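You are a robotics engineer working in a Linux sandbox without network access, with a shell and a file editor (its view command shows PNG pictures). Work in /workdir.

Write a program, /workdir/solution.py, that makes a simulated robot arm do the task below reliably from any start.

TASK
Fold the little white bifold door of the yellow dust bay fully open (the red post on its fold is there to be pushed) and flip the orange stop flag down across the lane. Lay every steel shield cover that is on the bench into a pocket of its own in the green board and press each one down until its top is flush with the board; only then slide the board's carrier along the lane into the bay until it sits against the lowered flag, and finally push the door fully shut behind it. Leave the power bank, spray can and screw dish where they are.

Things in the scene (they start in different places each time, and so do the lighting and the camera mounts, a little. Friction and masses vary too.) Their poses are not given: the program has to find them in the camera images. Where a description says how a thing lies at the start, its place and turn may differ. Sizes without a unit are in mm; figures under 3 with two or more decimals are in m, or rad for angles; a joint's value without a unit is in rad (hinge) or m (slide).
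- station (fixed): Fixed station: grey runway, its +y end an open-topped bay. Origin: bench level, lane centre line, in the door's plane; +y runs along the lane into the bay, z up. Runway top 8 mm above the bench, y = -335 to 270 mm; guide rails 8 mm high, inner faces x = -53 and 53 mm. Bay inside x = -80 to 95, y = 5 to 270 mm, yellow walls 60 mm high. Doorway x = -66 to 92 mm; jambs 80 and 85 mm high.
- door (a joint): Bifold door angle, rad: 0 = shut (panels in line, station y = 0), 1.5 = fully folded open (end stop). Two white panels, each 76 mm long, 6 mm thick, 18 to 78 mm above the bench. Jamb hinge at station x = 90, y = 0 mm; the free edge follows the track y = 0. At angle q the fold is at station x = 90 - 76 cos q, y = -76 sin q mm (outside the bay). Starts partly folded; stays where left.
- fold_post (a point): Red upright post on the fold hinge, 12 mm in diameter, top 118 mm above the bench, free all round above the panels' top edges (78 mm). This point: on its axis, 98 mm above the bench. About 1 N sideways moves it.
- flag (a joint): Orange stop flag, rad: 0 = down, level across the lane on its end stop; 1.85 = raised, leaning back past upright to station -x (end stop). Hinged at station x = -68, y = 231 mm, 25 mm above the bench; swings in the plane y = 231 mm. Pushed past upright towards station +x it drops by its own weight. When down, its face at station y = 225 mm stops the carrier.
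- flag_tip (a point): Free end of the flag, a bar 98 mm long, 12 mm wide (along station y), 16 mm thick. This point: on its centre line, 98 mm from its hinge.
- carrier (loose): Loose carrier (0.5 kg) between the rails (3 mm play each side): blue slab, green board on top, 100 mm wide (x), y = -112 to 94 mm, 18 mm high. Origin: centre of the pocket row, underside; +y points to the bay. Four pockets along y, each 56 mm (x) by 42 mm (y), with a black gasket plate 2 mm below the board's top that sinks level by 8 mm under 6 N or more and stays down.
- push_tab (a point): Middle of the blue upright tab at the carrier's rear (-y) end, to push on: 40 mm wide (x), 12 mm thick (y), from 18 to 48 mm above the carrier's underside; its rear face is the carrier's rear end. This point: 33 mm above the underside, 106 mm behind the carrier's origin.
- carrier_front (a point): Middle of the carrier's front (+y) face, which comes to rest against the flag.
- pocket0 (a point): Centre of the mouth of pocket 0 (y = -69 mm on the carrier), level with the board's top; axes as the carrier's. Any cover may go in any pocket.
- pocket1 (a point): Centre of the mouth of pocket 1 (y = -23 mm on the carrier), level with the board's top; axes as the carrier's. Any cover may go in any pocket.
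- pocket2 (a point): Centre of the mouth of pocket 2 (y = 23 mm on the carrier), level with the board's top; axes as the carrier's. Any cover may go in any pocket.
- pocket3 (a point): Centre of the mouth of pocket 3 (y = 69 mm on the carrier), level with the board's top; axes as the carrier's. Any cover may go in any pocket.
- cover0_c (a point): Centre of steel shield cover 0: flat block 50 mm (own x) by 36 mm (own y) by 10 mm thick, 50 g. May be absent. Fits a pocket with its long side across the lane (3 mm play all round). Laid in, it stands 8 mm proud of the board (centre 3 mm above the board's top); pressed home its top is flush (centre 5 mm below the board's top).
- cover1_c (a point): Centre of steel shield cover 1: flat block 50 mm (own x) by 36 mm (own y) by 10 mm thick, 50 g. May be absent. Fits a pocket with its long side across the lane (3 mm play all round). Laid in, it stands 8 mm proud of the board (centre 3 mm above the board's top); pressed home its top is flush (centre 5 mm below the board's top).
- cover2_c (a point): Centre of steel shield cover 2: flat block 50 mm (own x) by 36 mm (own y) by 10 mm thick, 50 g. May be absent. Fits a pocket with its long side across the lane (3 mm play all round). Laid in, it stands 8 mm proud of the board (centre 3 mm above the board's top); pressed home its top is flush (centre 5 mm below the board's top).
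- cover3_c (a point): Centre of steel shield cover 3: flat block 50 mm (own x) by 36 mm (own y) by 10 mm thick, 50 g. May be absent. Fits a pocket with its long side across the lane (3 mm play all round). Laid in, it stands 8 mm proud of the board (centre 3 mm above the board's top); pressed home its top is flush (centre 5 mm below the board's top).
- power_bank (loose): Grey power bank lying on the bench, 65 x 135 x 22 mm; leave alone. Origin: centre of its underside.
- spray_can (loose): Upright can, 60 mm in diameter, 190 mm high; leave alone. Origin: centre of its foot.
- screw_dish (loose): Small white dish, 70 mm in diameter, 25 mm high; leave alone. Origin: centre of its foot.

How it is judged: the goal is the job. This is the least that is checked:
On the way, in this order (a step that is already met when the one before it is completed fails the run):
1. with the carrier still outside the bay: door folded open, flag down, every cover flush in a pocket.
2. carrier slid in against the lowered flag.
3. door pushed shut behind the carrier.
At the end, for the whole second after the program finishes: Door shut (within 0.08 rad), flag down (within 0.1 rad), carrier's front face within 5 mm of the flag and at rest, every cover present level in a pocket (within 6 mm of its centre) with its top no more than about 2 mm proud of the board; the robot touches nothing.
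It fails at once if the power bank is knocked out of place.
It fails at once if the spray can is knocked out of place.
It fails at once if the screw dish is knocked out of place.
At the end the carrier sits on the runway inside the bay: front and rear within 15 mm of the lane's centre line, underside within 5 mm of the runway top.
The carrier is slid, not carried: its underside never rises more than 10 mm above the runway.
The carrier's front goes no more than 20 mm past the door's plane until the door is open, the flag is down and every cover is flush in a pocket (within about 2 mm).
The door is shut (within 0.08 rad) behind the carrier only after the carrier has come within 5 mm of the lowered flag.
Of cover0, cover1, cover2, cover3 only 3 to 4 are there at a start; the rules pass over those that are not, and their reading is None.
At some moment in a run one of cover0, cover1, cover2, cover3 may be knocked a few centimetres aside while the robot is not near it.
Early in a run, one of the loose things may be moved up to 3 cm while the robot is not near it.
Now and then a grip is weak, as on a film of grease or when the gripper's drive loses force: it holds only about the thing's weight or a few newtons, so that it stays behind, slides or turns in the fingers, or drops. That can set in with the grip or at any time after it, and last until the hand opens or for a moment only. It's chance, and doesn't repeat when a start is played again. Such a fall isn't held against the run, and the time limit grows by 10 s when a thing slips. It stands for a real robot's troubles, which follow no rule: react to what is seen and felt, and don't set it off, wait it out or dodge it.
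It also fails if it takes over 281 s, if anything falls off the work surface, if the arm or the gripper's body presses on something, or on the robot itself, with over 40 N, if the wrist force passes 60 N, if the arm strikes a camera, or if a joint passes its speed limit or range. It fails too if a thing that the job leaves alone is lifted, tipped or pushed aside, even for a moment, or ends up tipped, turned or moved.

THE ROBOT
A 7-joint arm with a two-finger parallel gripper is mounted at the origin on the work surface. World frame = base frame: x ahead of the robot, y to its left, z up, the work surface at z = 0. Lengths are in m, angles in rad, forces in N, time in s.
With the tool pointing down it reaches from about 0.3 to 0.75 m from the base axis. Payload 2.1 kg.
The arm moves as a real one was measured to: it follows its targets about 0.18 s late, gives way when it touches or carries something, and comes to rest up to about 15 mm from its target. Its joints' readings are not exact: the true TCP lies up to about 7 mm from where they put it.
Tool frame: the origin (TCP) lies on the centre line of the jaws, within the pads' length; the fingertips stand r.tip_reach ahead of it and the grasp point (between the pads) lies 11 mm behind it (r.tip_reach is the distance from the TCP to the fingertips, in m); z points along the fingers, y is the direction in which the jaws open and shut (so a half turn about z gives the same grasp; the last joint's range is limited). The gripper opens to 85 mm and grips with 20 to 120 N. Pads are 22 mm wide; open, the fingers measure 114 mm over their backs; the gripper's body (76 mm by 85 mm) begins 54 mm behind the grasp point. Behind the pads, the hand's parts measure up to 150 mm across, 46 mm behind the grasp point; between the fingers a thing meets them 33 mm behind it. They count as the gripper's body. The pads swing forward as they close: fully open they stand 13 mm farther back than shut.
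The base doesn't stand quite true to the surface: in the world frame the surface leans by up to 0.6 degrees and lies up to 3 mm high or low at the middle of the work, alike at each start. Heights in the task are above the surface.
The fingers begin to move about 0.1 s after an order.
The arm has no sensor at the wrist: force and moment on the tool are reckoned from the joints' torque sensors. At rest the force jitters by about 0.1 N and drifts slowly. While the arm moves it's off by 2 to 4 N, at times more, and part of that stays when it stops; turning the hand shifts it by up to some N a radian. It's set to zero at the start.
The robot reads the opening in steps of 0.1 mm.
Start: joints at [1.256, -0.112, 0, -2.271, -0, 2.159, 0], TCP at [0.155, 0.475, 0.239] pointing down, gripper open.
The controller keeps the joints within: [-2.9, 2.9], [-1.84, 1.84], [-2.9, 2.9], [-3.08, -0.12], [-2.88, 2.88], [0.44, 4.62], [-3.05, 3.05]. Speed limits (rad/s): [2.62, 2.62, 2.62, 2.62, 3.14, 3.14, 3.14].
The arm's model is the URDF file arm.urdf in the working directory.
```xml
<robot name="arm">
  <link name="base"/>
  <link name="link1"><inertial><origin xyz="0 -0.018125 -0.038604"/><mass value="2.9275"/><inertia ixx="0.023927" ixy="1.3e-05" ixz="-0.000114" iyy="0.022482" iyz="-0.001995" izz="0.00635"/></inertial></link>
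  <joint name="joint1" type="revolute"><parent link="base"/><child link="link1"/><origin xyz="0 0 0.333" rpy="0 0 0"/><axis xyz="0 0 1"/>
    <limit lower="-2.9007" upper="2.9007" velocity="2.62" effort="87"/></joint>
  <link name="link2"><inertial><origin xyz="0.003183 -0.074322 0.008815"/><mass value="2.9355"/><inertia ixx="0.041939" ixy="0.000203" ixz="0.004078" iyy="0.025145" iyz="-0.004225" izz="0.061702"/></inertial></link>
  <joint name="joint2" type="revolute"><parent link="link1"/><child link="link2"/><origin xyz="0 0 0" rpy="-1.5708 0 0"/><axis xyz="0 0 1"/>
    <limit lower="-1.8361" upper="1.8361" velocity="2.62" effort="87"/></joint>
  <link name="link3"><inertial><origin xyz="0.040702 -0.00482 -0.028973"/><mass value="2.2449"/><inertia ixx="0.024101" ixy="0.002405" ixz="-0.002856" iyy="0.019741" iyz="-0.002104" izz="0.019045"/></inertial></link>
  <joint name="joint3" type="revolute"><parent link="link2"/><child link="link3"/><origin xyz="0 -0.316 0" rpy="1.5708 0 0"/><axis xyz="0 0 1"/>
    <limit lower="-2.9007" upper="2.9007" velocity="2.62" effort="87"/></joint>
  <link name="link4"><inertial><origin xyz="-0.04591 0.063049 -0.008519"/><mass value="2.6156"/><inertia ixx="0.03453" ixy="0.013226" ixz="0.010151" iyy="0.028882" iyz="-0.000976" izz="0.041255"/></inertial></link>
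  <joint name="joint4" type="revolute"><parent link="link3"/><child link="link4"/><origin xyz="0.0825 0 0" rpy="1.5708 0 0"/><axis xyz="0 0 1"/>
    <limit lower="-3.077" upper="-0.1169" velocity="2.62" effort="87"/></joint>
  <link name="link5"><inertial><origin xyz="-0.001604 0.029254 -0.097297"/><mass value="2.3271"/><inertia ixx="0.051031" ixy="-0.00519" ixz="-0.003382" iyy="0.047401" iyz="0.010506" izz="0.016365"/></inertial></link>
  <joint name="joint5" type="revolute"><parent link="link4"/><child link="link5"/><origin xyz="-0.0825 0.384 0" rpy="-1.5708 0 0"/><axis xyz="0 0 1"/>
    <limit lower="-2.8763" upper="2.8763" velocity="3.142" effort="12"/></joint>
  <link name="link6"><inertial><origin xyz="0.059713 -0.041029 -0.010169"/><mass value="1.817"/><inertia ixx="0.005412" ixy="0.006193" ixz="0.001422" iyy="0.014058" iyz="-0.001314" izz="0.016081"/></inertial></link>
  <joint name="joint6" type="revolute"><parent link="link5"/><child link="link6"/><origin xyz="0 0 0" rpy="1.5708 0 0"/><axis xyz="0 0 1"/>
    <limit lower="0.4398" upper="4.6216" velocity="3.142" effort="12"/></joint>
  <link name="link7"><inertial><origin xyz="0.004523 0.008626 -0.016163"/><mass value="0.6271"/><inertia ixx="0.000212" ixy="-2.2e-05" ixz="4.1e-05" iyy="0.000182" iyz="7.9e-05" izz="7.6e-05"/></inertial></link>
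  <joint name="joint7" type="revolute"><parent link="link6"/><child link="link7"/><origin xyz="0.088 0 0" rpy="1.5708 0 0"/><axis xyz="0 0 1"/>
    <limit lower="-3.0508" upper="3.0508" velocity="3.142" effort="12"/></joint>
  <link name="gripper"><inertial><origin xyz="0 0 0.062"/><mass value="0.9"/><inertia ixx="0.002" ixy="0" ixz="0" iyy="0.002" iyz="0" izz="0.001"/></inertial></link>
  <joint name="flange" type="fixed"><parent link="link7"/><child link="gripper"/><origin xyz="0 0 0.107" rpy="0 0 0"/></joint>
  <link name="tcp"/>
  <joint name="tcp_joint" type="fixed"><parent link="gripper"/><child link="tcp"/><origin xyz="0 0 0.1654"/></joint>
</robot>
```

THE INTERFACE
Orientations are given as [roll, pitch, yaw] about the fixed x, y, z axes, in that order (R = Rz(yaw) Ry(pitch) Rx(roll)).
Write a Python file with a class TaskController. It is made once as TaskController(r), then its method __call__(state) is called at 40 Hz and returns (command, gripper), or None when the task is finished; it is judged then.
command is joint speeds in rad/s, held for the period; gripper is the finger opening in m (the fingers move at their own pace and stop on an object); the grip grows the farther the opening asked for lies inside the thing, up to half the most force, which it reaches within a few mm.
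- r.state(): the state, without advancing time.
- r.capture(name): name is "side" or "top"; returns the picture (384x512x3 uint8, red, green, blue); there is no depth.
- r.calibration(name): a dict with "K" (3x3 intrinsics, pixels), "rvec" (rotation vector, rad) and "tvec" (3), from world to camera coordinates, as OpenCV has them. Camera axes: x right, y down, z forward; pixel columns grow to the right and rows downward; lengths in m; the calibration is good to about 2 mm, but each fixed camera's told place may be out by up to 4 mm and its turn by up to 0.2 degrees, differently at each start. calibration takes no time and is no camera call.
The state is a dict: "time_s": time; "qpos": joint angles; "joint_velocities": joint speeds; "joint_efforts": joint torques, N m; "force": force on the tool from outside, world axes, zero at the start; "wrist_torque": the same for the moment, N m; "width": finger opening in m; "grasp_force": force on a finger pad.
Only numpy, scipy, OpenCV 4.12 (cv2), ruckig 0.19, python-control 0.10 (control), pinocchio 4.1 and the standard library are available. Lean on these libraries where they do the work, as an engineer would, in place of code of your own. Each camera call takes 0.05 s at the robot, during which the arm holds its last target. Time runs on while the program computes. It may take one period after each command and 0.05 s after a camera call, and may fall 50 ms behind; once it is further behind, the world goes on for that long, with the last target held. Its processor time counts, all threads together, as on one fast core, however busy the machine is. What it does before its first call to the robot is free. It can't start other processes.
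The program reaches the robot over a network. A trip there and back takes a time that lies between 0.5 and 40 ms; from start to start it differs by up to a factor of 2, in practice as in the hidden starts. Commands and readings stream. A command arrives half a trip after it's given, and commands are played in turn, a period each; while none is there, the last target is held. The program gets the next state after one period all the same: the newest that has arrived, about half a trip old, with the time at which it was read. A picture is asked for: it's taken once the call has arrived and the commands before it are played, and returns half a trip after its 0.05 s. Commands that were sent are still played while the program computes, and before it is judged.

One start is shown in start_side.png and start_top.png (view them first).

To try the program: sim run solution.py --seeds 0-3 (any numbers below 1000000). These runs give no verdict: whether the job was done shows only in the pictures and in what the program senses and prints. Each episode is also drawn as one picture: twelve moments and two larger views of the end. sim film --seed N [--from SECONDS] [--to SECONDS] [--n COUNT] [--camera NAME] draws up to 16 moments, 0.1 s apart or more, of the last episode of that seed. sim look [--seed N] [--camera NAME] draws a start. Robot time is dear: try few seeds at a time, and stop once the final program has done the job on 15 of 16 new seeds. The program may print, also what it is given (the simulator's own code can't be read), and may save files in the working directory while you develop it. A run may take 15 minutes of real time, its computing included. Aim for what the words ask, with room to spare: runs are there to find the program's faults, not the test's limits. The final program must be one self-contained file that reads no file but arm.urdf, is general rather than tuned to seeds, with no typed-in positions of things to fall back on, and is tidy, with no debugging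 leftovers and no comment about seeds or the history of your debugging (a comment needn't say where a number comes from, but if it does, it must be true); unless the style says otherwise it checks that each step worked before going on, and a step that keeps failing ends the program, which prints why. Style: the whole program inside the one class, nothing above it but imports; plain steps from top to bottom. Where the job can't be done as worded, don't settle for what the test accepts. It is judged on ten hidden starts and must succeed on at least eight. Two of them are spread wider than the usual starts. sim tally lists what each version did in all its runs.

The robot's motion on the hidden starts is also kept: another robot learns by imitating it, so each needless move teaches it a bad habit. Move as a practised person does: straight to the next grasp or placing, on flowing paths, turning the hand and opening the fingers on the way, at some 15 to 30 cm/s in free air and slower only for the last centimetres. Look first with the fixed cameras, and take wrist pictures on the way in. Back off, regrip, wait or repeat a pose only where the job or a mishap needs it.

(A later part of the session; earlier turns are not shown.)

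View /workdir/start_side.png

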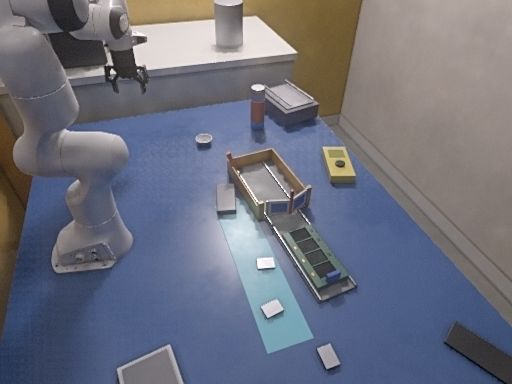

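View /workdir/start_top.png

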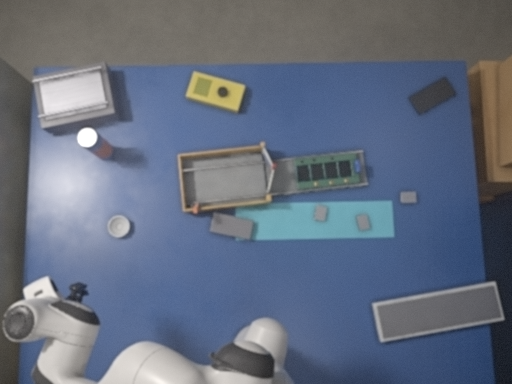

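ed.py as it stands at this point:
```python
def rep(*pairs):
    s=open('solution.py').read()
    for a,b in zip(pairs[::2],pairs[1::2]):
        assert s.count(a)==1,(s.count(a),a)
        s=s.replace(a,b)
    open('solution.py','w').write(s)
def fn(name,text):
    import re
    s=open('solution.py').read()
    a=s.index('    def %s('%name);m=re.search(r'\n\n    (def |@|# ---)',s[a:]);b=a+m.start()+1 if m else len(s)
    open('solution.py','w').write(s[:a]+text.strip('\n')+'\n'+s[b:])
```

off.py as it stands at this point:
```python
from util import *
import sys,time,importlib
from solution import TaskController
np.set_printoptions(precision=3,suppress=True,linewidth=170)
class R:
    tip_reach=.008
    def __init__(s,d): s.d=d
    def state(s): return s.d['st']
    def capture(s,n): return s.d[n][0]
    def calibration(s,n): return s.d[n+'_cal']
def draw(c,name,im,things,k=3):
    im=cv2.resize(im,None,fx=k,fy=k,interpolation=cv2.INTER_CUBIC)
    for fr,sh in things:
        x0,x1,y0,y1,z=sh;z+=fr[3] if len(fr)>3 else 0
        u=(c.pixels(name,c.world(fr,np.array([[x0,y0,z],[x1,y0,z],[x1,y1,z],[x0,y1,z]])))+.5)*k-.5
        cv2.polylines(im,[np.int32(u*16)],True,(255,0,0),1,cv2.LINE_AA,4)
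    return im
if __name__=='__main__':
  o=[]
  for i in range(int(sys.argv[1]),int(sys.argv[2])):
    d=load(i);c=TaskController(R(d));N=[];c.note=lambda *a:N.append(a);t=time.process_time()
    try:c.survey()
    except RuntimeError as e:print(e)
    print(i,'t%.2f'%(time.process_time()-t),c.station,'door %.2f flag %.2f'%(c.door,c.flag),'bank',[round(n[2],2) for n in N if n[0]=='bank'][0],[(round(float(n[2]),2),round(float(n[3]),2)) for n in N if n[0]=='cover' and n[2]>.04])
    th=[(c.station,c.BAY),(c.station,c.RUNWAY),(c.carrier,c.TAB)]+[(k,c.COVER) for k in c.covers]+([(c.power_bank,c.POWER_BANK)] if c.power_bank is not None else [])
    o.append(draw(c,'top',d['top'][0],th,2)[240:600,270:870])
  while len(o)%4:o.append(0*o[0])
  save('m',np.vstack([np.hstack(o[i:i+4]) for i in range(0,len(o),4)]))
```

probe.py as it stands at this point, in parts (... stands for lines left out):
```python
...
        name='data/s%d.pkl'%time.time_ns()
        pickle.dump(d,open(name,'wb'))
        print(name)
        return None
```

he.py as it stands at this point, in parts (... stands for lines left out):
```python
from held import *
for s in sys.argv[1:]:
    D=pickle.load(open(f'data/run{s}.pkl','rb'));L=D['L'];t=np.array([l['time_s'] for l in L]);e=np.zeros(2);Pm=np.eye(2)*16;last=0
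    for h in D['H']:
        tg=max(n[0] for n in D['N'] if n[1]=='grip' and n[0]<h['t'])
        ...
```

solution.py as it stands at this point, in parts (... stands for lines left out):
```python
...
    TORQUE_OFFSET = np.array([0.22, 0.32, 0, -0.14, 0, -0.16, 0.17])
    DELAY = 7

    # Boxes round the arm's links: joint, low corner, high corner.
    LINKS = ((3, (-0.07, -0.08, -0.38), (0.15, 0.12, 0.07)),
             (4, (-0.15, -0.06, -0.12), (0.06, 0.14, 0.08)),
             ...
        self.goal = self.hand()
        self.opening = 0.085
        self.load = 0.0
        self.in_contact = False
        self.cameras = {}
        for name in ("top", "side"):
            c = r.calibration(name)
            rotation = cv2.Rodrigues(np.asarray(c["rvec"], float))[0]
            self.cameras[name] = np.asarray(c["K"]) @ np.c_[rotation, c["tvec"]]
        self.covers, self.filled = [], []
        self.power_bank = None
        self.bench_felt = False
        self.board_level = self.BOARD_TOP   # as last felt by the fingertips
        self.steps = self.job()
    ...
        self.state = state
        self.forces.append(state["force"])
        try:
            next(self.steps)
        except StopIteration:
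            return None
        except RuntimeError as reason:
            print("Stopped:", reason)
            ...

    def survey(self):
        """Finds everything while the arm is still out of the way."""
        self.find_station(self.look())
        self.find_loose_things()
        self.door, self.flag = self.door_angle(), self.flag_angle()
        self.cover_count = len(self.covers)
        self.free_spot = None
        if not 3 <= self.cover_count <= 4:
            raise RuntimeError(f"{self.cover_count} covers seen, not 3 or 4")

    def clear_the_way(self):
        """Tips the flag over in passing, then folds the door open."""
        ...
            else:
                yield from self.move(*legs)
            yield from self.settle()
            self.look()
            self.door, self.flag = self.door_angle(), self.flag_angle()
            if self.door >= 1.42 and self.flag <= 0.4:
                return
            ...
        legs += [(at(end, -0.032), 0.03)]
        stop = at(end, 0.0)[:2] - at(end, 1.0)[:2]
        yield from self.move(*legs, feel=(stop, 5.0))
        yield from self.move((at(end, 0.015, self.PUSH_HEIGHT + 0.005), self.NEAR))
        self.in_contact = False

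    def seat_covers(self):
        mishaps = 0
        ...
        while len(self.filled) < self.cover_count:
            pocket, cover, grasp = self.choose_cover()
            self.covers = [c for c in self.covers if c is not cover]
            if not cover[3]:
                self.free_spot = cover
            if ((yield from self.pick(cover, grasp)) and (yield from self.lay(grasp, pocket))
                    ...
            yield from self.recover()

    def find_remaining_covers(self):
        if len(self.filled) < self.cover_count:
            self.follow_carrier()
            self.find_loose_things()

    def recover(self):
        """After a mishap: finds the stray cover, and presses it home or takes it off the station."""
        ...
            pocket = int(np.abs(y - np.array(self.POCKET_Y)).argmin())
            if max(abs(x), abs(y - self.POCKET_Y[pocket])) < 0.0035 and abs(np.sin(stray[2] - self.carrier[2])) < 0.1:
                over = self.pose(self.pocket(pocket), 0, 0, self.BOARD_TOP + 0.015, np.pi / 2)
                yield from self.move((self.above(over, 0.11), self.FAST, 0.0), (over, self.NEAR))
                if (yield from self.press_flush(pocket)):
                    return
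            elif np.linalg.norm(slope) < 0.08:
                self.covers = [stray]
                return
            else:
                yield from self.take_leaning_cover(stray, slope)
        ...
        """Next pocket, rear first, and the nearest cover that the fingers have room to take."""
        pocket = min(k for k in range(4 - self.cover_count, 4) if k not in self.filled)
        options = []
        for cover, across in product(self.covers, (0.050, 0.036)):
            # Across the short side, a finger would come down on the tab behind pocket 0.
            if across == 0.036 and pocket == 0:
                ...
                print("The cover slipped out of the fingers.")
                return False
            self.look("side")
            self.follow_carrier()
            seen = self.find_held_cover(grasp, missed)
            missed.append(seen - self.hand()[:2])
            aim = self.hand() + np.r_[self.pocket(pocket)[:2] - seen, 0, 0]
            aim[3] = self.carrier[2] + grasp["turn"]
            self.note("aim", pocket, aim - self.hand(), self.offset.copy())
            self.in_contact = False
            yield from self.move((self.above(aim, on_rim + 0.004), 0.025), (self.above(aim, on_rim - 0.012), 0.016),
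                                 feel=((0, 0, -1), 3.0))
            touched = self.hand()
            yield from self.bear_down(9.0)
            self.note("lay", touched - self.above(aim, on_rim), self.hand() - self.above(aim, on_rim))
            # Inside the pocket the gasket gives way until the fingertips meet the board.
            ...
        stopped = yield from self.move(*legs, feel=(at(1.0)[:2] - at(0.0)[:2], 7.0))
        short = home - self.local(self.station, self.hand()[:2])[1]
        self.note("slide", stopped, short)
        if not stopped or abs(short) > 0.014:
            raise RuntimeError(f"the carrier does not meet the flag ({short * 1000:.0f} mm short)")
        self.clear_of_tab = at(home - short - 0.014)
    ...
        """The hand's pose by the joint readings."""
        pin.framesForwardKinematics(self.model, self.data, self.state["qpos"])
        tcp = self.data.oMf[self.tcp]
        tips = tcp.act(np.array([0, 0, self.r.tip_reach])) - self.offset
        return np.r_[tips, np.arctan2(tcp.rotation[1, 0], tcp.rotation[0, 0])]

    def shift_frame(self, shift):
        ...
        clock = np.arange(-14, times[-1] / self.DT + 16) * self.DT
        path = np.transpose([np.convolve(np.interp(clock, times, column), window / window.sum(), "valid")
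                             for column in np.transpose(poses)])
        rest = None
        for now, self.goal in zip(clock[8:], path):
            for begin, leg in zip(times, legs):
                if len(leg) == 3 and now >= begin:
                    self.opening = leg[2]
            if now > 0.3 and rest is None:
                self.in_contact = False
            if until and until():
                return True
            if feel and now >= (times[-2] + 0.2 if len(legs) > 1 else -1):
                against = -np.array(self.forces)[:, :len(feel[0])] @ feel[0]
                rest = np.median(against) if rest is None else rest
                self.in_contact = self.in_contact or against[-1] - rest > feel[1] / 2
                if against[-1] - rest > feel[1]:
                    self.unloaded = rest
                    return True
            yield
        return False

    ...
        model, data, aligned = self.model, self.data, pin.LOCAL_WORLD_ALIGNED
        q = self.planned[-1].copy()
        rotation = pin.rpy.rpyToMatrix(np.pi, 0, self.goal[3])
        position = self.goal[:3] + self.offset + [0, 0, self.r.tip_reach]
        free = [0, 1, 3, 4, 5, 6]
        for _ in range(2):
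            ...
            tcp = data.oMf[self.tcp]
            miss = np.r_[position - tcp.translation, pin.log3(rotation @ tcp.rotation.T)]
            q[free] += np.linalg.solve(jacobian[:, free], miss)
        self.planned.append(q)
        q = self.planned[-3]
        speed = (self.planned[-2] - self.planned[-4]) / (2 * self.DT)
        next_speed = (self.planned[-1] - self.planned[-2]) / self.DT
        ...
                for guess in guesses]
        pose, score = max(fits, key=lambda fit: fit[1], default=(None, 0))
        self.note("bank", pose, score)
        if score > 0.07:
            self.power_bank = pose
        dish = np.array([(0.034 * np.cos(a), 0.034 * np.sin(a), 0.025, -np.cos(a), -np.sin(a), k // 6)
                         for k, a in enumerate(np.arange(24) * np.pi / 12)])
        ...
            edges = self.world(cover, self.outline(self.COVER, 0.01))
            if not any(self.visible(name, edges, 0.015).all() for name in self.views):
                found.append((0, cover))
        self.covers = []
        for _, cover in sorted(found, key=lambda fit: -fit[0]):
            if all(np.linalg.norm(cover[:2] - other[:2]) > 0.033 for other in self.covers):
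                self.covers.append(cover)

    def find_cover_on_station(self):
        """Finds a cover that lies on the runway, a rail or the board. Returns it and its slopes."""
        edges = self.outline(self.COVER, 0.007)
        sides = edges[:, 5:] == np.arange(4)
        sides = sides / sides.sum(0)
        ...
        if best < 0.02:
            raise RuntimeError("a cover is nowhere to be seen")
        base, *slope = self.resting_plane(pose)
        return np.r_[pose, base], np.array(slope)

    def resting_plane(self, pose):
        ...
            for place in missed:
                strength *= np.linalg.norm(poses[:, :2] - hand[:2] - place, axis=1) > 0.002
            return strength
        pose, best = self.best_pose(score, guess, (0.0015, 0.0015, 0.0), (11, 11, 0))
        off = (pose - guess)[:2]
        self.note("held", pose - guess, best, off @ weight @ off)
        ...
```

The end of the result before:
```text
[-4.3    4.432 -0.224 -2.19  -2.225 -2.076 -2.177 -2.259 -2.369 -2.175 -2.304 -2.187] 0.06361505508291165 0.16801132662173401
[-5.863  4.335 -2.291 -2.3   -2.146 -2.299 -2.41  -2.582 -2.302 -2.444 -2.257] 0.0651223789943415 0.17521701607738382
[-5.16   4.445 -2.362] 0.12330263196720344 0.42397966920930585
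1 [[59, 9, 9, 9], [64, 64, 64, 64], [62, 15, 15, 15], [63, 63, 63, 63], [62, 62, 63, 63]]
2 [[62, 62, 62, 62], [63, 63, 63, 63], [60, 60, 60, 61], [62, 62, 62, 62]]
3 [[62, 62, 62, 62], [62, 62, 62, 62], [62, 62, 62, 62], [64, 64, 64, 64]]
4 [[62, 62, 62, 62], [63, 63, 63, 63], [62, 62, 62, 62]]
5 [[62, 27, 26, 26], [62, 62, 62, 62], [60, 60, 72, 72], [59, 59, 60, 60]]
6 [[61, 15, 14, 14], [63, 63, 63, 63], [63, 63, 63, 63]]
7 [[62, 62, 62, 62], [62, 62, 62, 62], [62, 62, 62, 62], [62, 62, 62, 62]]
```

```bash
cd /workdir; python - <<'E'
from ed import *
rep('''    # Boxes round the arm''','''    # The bench's lean against the base, z = SURFACE . (x, y, 1), fitted to fingertip touches.
    SURFACE = np.array([-0.0055, 0.0044, 0.0013])

    # Boxes round the arm''',
'''        for name in ("top", "side"):
            c = r.cal''','''        lean = np.eye(4)
        lean[2, [0, 1, 3]] = self.SURFACE
        for name in ("top", "side"):
            c = r.cal''','np.c_[rotation, c["tvec"]]','np.c_[rotation, c["tvec"]] @ lean',
'''        return np.r_[tips, np''','''        tips[2] -= self.SURFACE @ [*tips[:2], 1]
        return np.r_[tips, np''',
'[0, 0, self.r.tip_reach]\n        free','[0, 0, self.r.tip_reach + self.SURFACE @ [*self.goal[:2], 1]]\n        free',
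'''            next(self.steps)
''','''            next(self.steps)
            return self.track(), self.opening
''','''            return None
        return self.track(), self.opening
''','''            return None
''',
'''        self.planned.append(q)
''','''        if np.abs(miss).max() > 0.01 or np.any((q < model.lowerPositionLimit) | (q > model.upperPositionLimit)):
            raise RuntimeError("the next place is out of the arm's reach")
        self.planned.append(q)
''',
'''                rest = np.median(against) if rest is None else rest
                self.in_contact = self.in_contact or against[-1] - rest > feel[1] / 2
                if against[-1] - rest > feel[1]:
                    self.unloaded = rest
                    return True
''','''                if self.unloaded is None:
                    self.unloaded = np.median(against)
                self.in_contact |= against[-1] - self.unloaded > feel[1] / 2
                if against[-1] - self.unloaded > feel[1]:
                    return True
''','        rest = None\n','        self.unloaded = None\n','if now > 0.3 and rest is None:','if now > 0.25 and self.unloaded is None:',
'''self.NEAR))
        self.in_contact = False
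''','''self.NEAR))
''','''0.05))
        self.in_contact = False
''','''0.05))
''','''self.offset.copy())
            self.in_contact = False
''','''self.offset.copy())
''','''0.1)
                self.in_contact = False
''','''0.1)
''','bear_down(9.0)','bear_down(10.0)','abs(short) > 0.014','abs(short) > 0.012',
'''            elif np.linalg.norm(slope) < 0.08:
                self.covers = [stray]
''','''            elif np.linalg.norm(slope) < 0.08:
                self.covers.append(stray)
''',
'''        for cover, across in product(self.covers, (0.050, 0.036)):''','''        strays = [cover for cover in self.covers if cover[3] > 0.002]
        for cover, across in product(strays or self.covers, (0.050, 0.036)):''',
'if not cover[3]:','if cover[3] < 0.002:',
'''        return np.r_[pose, base], np.array(slope)''','''        if base > self.BOARD_TOP - 0.001:
            base = self.board_level - 0.001    # it may lie partly in a pocket
        return np.r_[pose, base], np.array(slope)''',
'''        if score > 0.07:
            self.power''','''        if score > 0.04:
            self.power''',
'''        self.covers = []
        for _, cover in sorted(found, key=lambda fit: -fit[0]):
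            if all(np.linalg.norm(cover[:2] - other[:2]) > 0.033 for other in self.covers):
                self.covers.append(cover)
''','''        self.covers = []
        for score, cover in sorted(found, key=lambda fit: -fit[0]):
            known = len(self.filled) + len(self.covers)
            apart = all(np.linalg.norm(cover[:2] - other[:2]) > 0.033 for other in self.covers)
            if apart and known < (4 if score > 0.11 else self.cover_count):
                self.covers.append(cover)
        self.cover_count = max(self.cover_count, len(self.filled) + len(self.covers))
''',
'''        self.cover_count = len(self.covers)
        self.free_spot = None
        if not 3 <= self.cover_count <= 4:
            raise RuntimeError(f"{self.cover_count} covers seen, not 3 or 4")
''','''        if len(self.covers) < 3:
            raise RuntimeError(f"only {len(self.covers)} covers are to be seen")
''','''        self.power_bank = None
''','''        self.cover_count = 3                # at least; raised when a fourth is seen
        self.power_bank = self.free_spot = None
''','''        self.in_contact = False
        self.cameras''','''        self.in_contact = False
        self.unloaded = None                # force reading just before a contact
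        self.cameras''',
'if len(self.filled) < self.cover_count:\n            self.follow','if len(self.filled) < 4:\n            self.follow',
'''                self.look()
                self.find_remaining_covers()
                if self.covers or''','''                if len(self.filled) == 4:
                    return
                self.look()
                self.find_remaining_covers()
                if self.covers or''',
'''        if len(self.filled) < 4:
            self.follow_carrier()
            self.find_loose_things()
''','''        self.follow_carrier()
        self.find_loose_things()
''',
'(0.0015, 0.0015, 0.0), (11, 11, 0))','(0.0015, 0.0015, 0.0), (14, 14, 0))',
)
E
sim run probe.py --seeds 100-139 > probe.log; python - <<'E'
import re,os,pickle,numpy as np
t=open('probe.log').read()
for s,n in re.findall(r'seed (\d+):.*?(data/s\d+.pkl)',t,re.S): os.rename(n,'data/d%s.pkl'%s)
fp=[]
for s in range(1,10):
    for n in pickle.load(open(f'data/run{s}.pkl','rb'))['N']:
        if n[1]=='cover' and n[3]>n[4]:fp.append(n[3])
print(np.sort(fp).round(2)[:40])
E
python off.py 100 120; cp pics/m.png pics/m1.png; python off.py 120 140
```

View /workdir/pics/m1.png

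View /workdir/pics/m.png

```text
[-0.2  -0.17 -0.16 -0.15 -0.15 -0.15 -0.15 -0.15 -0.14 -0.13 -0.13 -0.13
 -0.13 -0.12 -0.12 -0.12 -0.12 -0.12 -0.12 -0.11 -0.1  -0.09 -0.09 -0.08
 -0.08 -0.07 -0.07 -0.07 -0.06 -0.05 -0.05 -0.05 -0.05 -0.05 -0.05 -0.04
 -0.04 -0.04 -0.04 -0.03]
100 t0.78 [ 0.587  0.057 -0.099] door 0.26 flag 1.85 bank 0.25 [(0.21, 0.08), (0.26, 0.08), (0.22, 0.08), (0.32, -0.06)]
101 t0.79 [0.591 0.043 0.007] door 0.51 flag 1.90 bank 0.33 [(0.28, -0.03), (0.25, 0.09), (0.23, 0.08), (0.26, 0.01)]
102 t0.73 [ 0.567  0.108 -0.047] door 0.37 flag 1.85 bank 0.25 [(0.36, -0.06), (0.23, 0.03), (0.25, 0.02)]
103 t0.72 [0.545 0.134 0.066] door 0.22 flag 1.90 bank 0.3 [(0.48, -0.04), (0.27, -0.01), (0.24, 0.07), (0.26, 0.04), (0.06, 0.32)]
104 t0.64 [ 0.581  0.131 -0.082] door 0.42 flag 1.90 bank 0.33 [(0.47, -0.0), (0.37, -0.03), (0.26, 0.02), (0.25, 0.04)]
105 t0.67 [ 0.611  0.086 -0.01 ] door 0.33 flag 1.90 bank 0.3 [(0.38, -0.05), (0.26, 0.04), (0.2, 0.04)]
106 t0.68 [ 0.615  0.079 -0.017] door 0.49 flag 1.90 bank 0.16 [(0.5, -0.04), (0.27, -0.05), (0.23, 0.01)]
107 t0.68 [0.503 0.021 0.042] door 0.32 flag 1.90 bank 0.37 [(0.27, -0.02), (0.23, -0.06), (0.22, 0.09)]
108 t0.89 [ 0.57   0.012 -0.04 ] door 0.38 flag 1.90 bank 0.3 [(0.46, -0.11), (0.28, -0.05), (0.22, 0.05), (0.28, -0.01), (0.13, 0.41)]
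109 t0.73 [ 0.602  0.057 -0.045] door 0.43 flag 1.90 bank 0.32 [(0.39, -0.07), (0.24, 0.06), (0.24, 0.07), (0.24, 0.01), (0.07, 0.48), (0.07, 0.48)]
110 t0.77 [ 0.612  0.141 -0.005] door 0.42 flag 1.90 bank 0.34 [(0.28, 0.01), (0.34, -0.05), (0.25, 0.06), (0.27, 0.04)]
111 t0.72 [ 0.545 -0.023  0.021] door 0.28 flag 1.90 bank 0.26 [(0.45, -0.01), (0.27, 0.01), (0.23, 0.06)]
112 t0.73 [ 0.589  0.009 -0.002] door 0.37 flag 1.85 bank 0.27 [(0.45, -0.05), (0.23, 0.08), (0.19, 0.11), (0.21, 0.1)]
113 t0.67 [ 0.598 -0.099  0.016] door 0.37 flag 1.85 bank 0.24 [(0.37, -0.08), (0.3, 0.04), (0.24, 0.08), (0.06, 0.38), (0.06, 0.38)]
114 t0.58 [0.541 0.05  0.035] door 0.26 flag 1.85 bank 0.21 [(0.47, -0.06), (0.51, -0.05), (0.29, -0.01), (0.28, -0.06), (0.06, 0.27)]
115 t0.83 [0.618 0.102 0.054] door 0.23 flag 1.90 bank 0.31 [(0.31, -0.05), (0.4, -0.1), (0.22, 0.03), (0.18, 0.1)]
116 t0.75 [0.61  0.081 0.08 ] door 0.36 flag 1.90 bank 0.26 [(0.46, -0.05), (0.24, -0.0), (0.23, 0.07), (0.28, 0.01)]
117 t0.72 [ 0.609 -0.051 -0.042] door 0.26 flag 1.90 bank 0.26 [(0.34, -0.07), (0.37, -0.01), (0.26, 0.09), (0.24, 0.01)]
118 t0.69 [ 0.616  0.144 -0.067] door 0.25 flag 1.85 bank 0.24 [(0.46, -0.03), (0.47, 0.0), (0.38, 0.05), (0.25, -0.02)]
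119 t0.60 [ 0.604 -0.005 -0.083] door 0.51 flag 1.90 bank 0.33 [(0.53, -0.02), (0.24, 0.06), (0.07, 0.49), (0.24, 0.03), (0.07, 0.5)]
120 t0.63 [ 0.554 -0.061  0.023] door 0.46 flag 1.90 bank 0.24 [(0.24, 0.04), (0.27, 0.01), (0.25, 0.07), (0.24, 0.07)]
121 t0.78 [0.563 0.12  0.008] door 0.23 flag 1.90 bank 0.28 [(0.42, -0.05), (0.38, -0.0), (0.22, 0.02), (0.19, 0.08)]
122 t0.67 [ 0.623 -0.01  -0.068] door 0.23 flag 1.90 bank 0.22 [(0.35, -0.04), (0.37, -0.07), (0.25, -0.07)]
123 t0.82 [ 0.568 -0.01  -0.071] door 0.52 flag 1.90 bank 0.3 [(0.34, -0.09), (0.29, -0.07), (0.22, 0.07), (0.18, 0.03), (0.06, 0.35)]
124 t0.84 [0.593 0.141 0.04 ] door 0.51 flag 1.90 bank 0.31 [(0.44, -0.01), (0.25, 0.02), (0.26, 0.03), (0.27, 0.04)]
125 t0.83 [ 0.559 -0.049 -0.072] door 0.50 flag 1.90 bank 0.23 [(0.34, -0.06), (0.32, -0.09), (0.28, 0.02), (0.26, 0.02)]
126 t0.78 [0.561 0.041 0.088] door 0.30 flag 1.90 bank 0.35 [(0.46, -0.12), (0.25, 0.0), (0.32, 0.04)]
127 t0.63 [0.562 0.045 0.071] door 0.39 flag 1.90 bank 0.32 [(0.35, -0.05), (0.23, -0.01), (0.29, 0.03)]
128 t0.67 [ 0.598  0.079 -0.026] door 0.33 flag 1.90 bank 0.25 [(0.23, -0.01), (0.24, 0.09), (0.23, 0.03)]
129 t0.62 [0.566 0.073 0.073] door 0.37 flag 1.90 bank 0.2 [(0.27, -0.03), (0.23, 0.04), (0.2, 0.03), (0.2, 0.04)]
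130 t0.73 [ 0.562 -0.069 -0.027] door 0.41 flag 1.90 bank 0.2 [(0.36, -0.05), (0.31, 0.05), (0.32, -0.0), (0.31, -0.1)]
131 t0.65 [ 0.574 -0.073 -0.079] door 0.46 flag 1.90 bank 0.32 [(0.26, 0.02), (0.27, 0.06), (0.27, -0.02)]
132 t0.57 [0.589 0.072 0.069] door 0.29 flag 1.90 bank 0.17 [(0.47, -0.05), (0.27, 0.0), (0.3, -0.03)]
133 t0.68 [ 0.563 -0.002  0.006] door 0.52 flag 1.85 bank 0.14 [(0.27, -0.07), (0.27, 0.01), (0.26, 0.05), (0.25, 0.03)]
134 t0.74 [ 0.525 -0.074  0.047] door 0.41 flag 1.85 bank 0.3 [(0.26, 0.03), (0.24, 0.0), (0.19, 0.04)]
135 t0.57 [0.533 0.067 0.09 ] door 0.32 flag 1.90 bank 0.29 [(0.22, -0.01), (0.2, 0.03), (0.2, 0.03), (0.17, 0.07)]
136 t0.72 [ 0.608  0.016 -0.035] door 0.39 flag 1.90 bank 0.36 [(0.29, -0.02), (0.34, -0.01), (0.23, 0.09), (0.09, 0.42), (0.09, 0.42)]
137 t0.77 [0.538 0.035 0.017] door 0.53 flag 1.85 bank 0.28 [(0.24, -0.07), (0.25, 0.04), (0.21, 0.03)]
138 t0.75 [0.507 0.143 0.083] door 0.28 flag 1.85 bank 0.27 [(0.38, -0.07), (0.35, -0.05), (0.29, -0.14), (0.26, -0.02)]
139 t0.73 [ 0.568 -0.007 -0.091] door 0.51 flag 1.85 bank 0.36 [(0.45, -0.06), (0.22, -0.02), (0.19, 0.08), (0.28, -0.19)]
```

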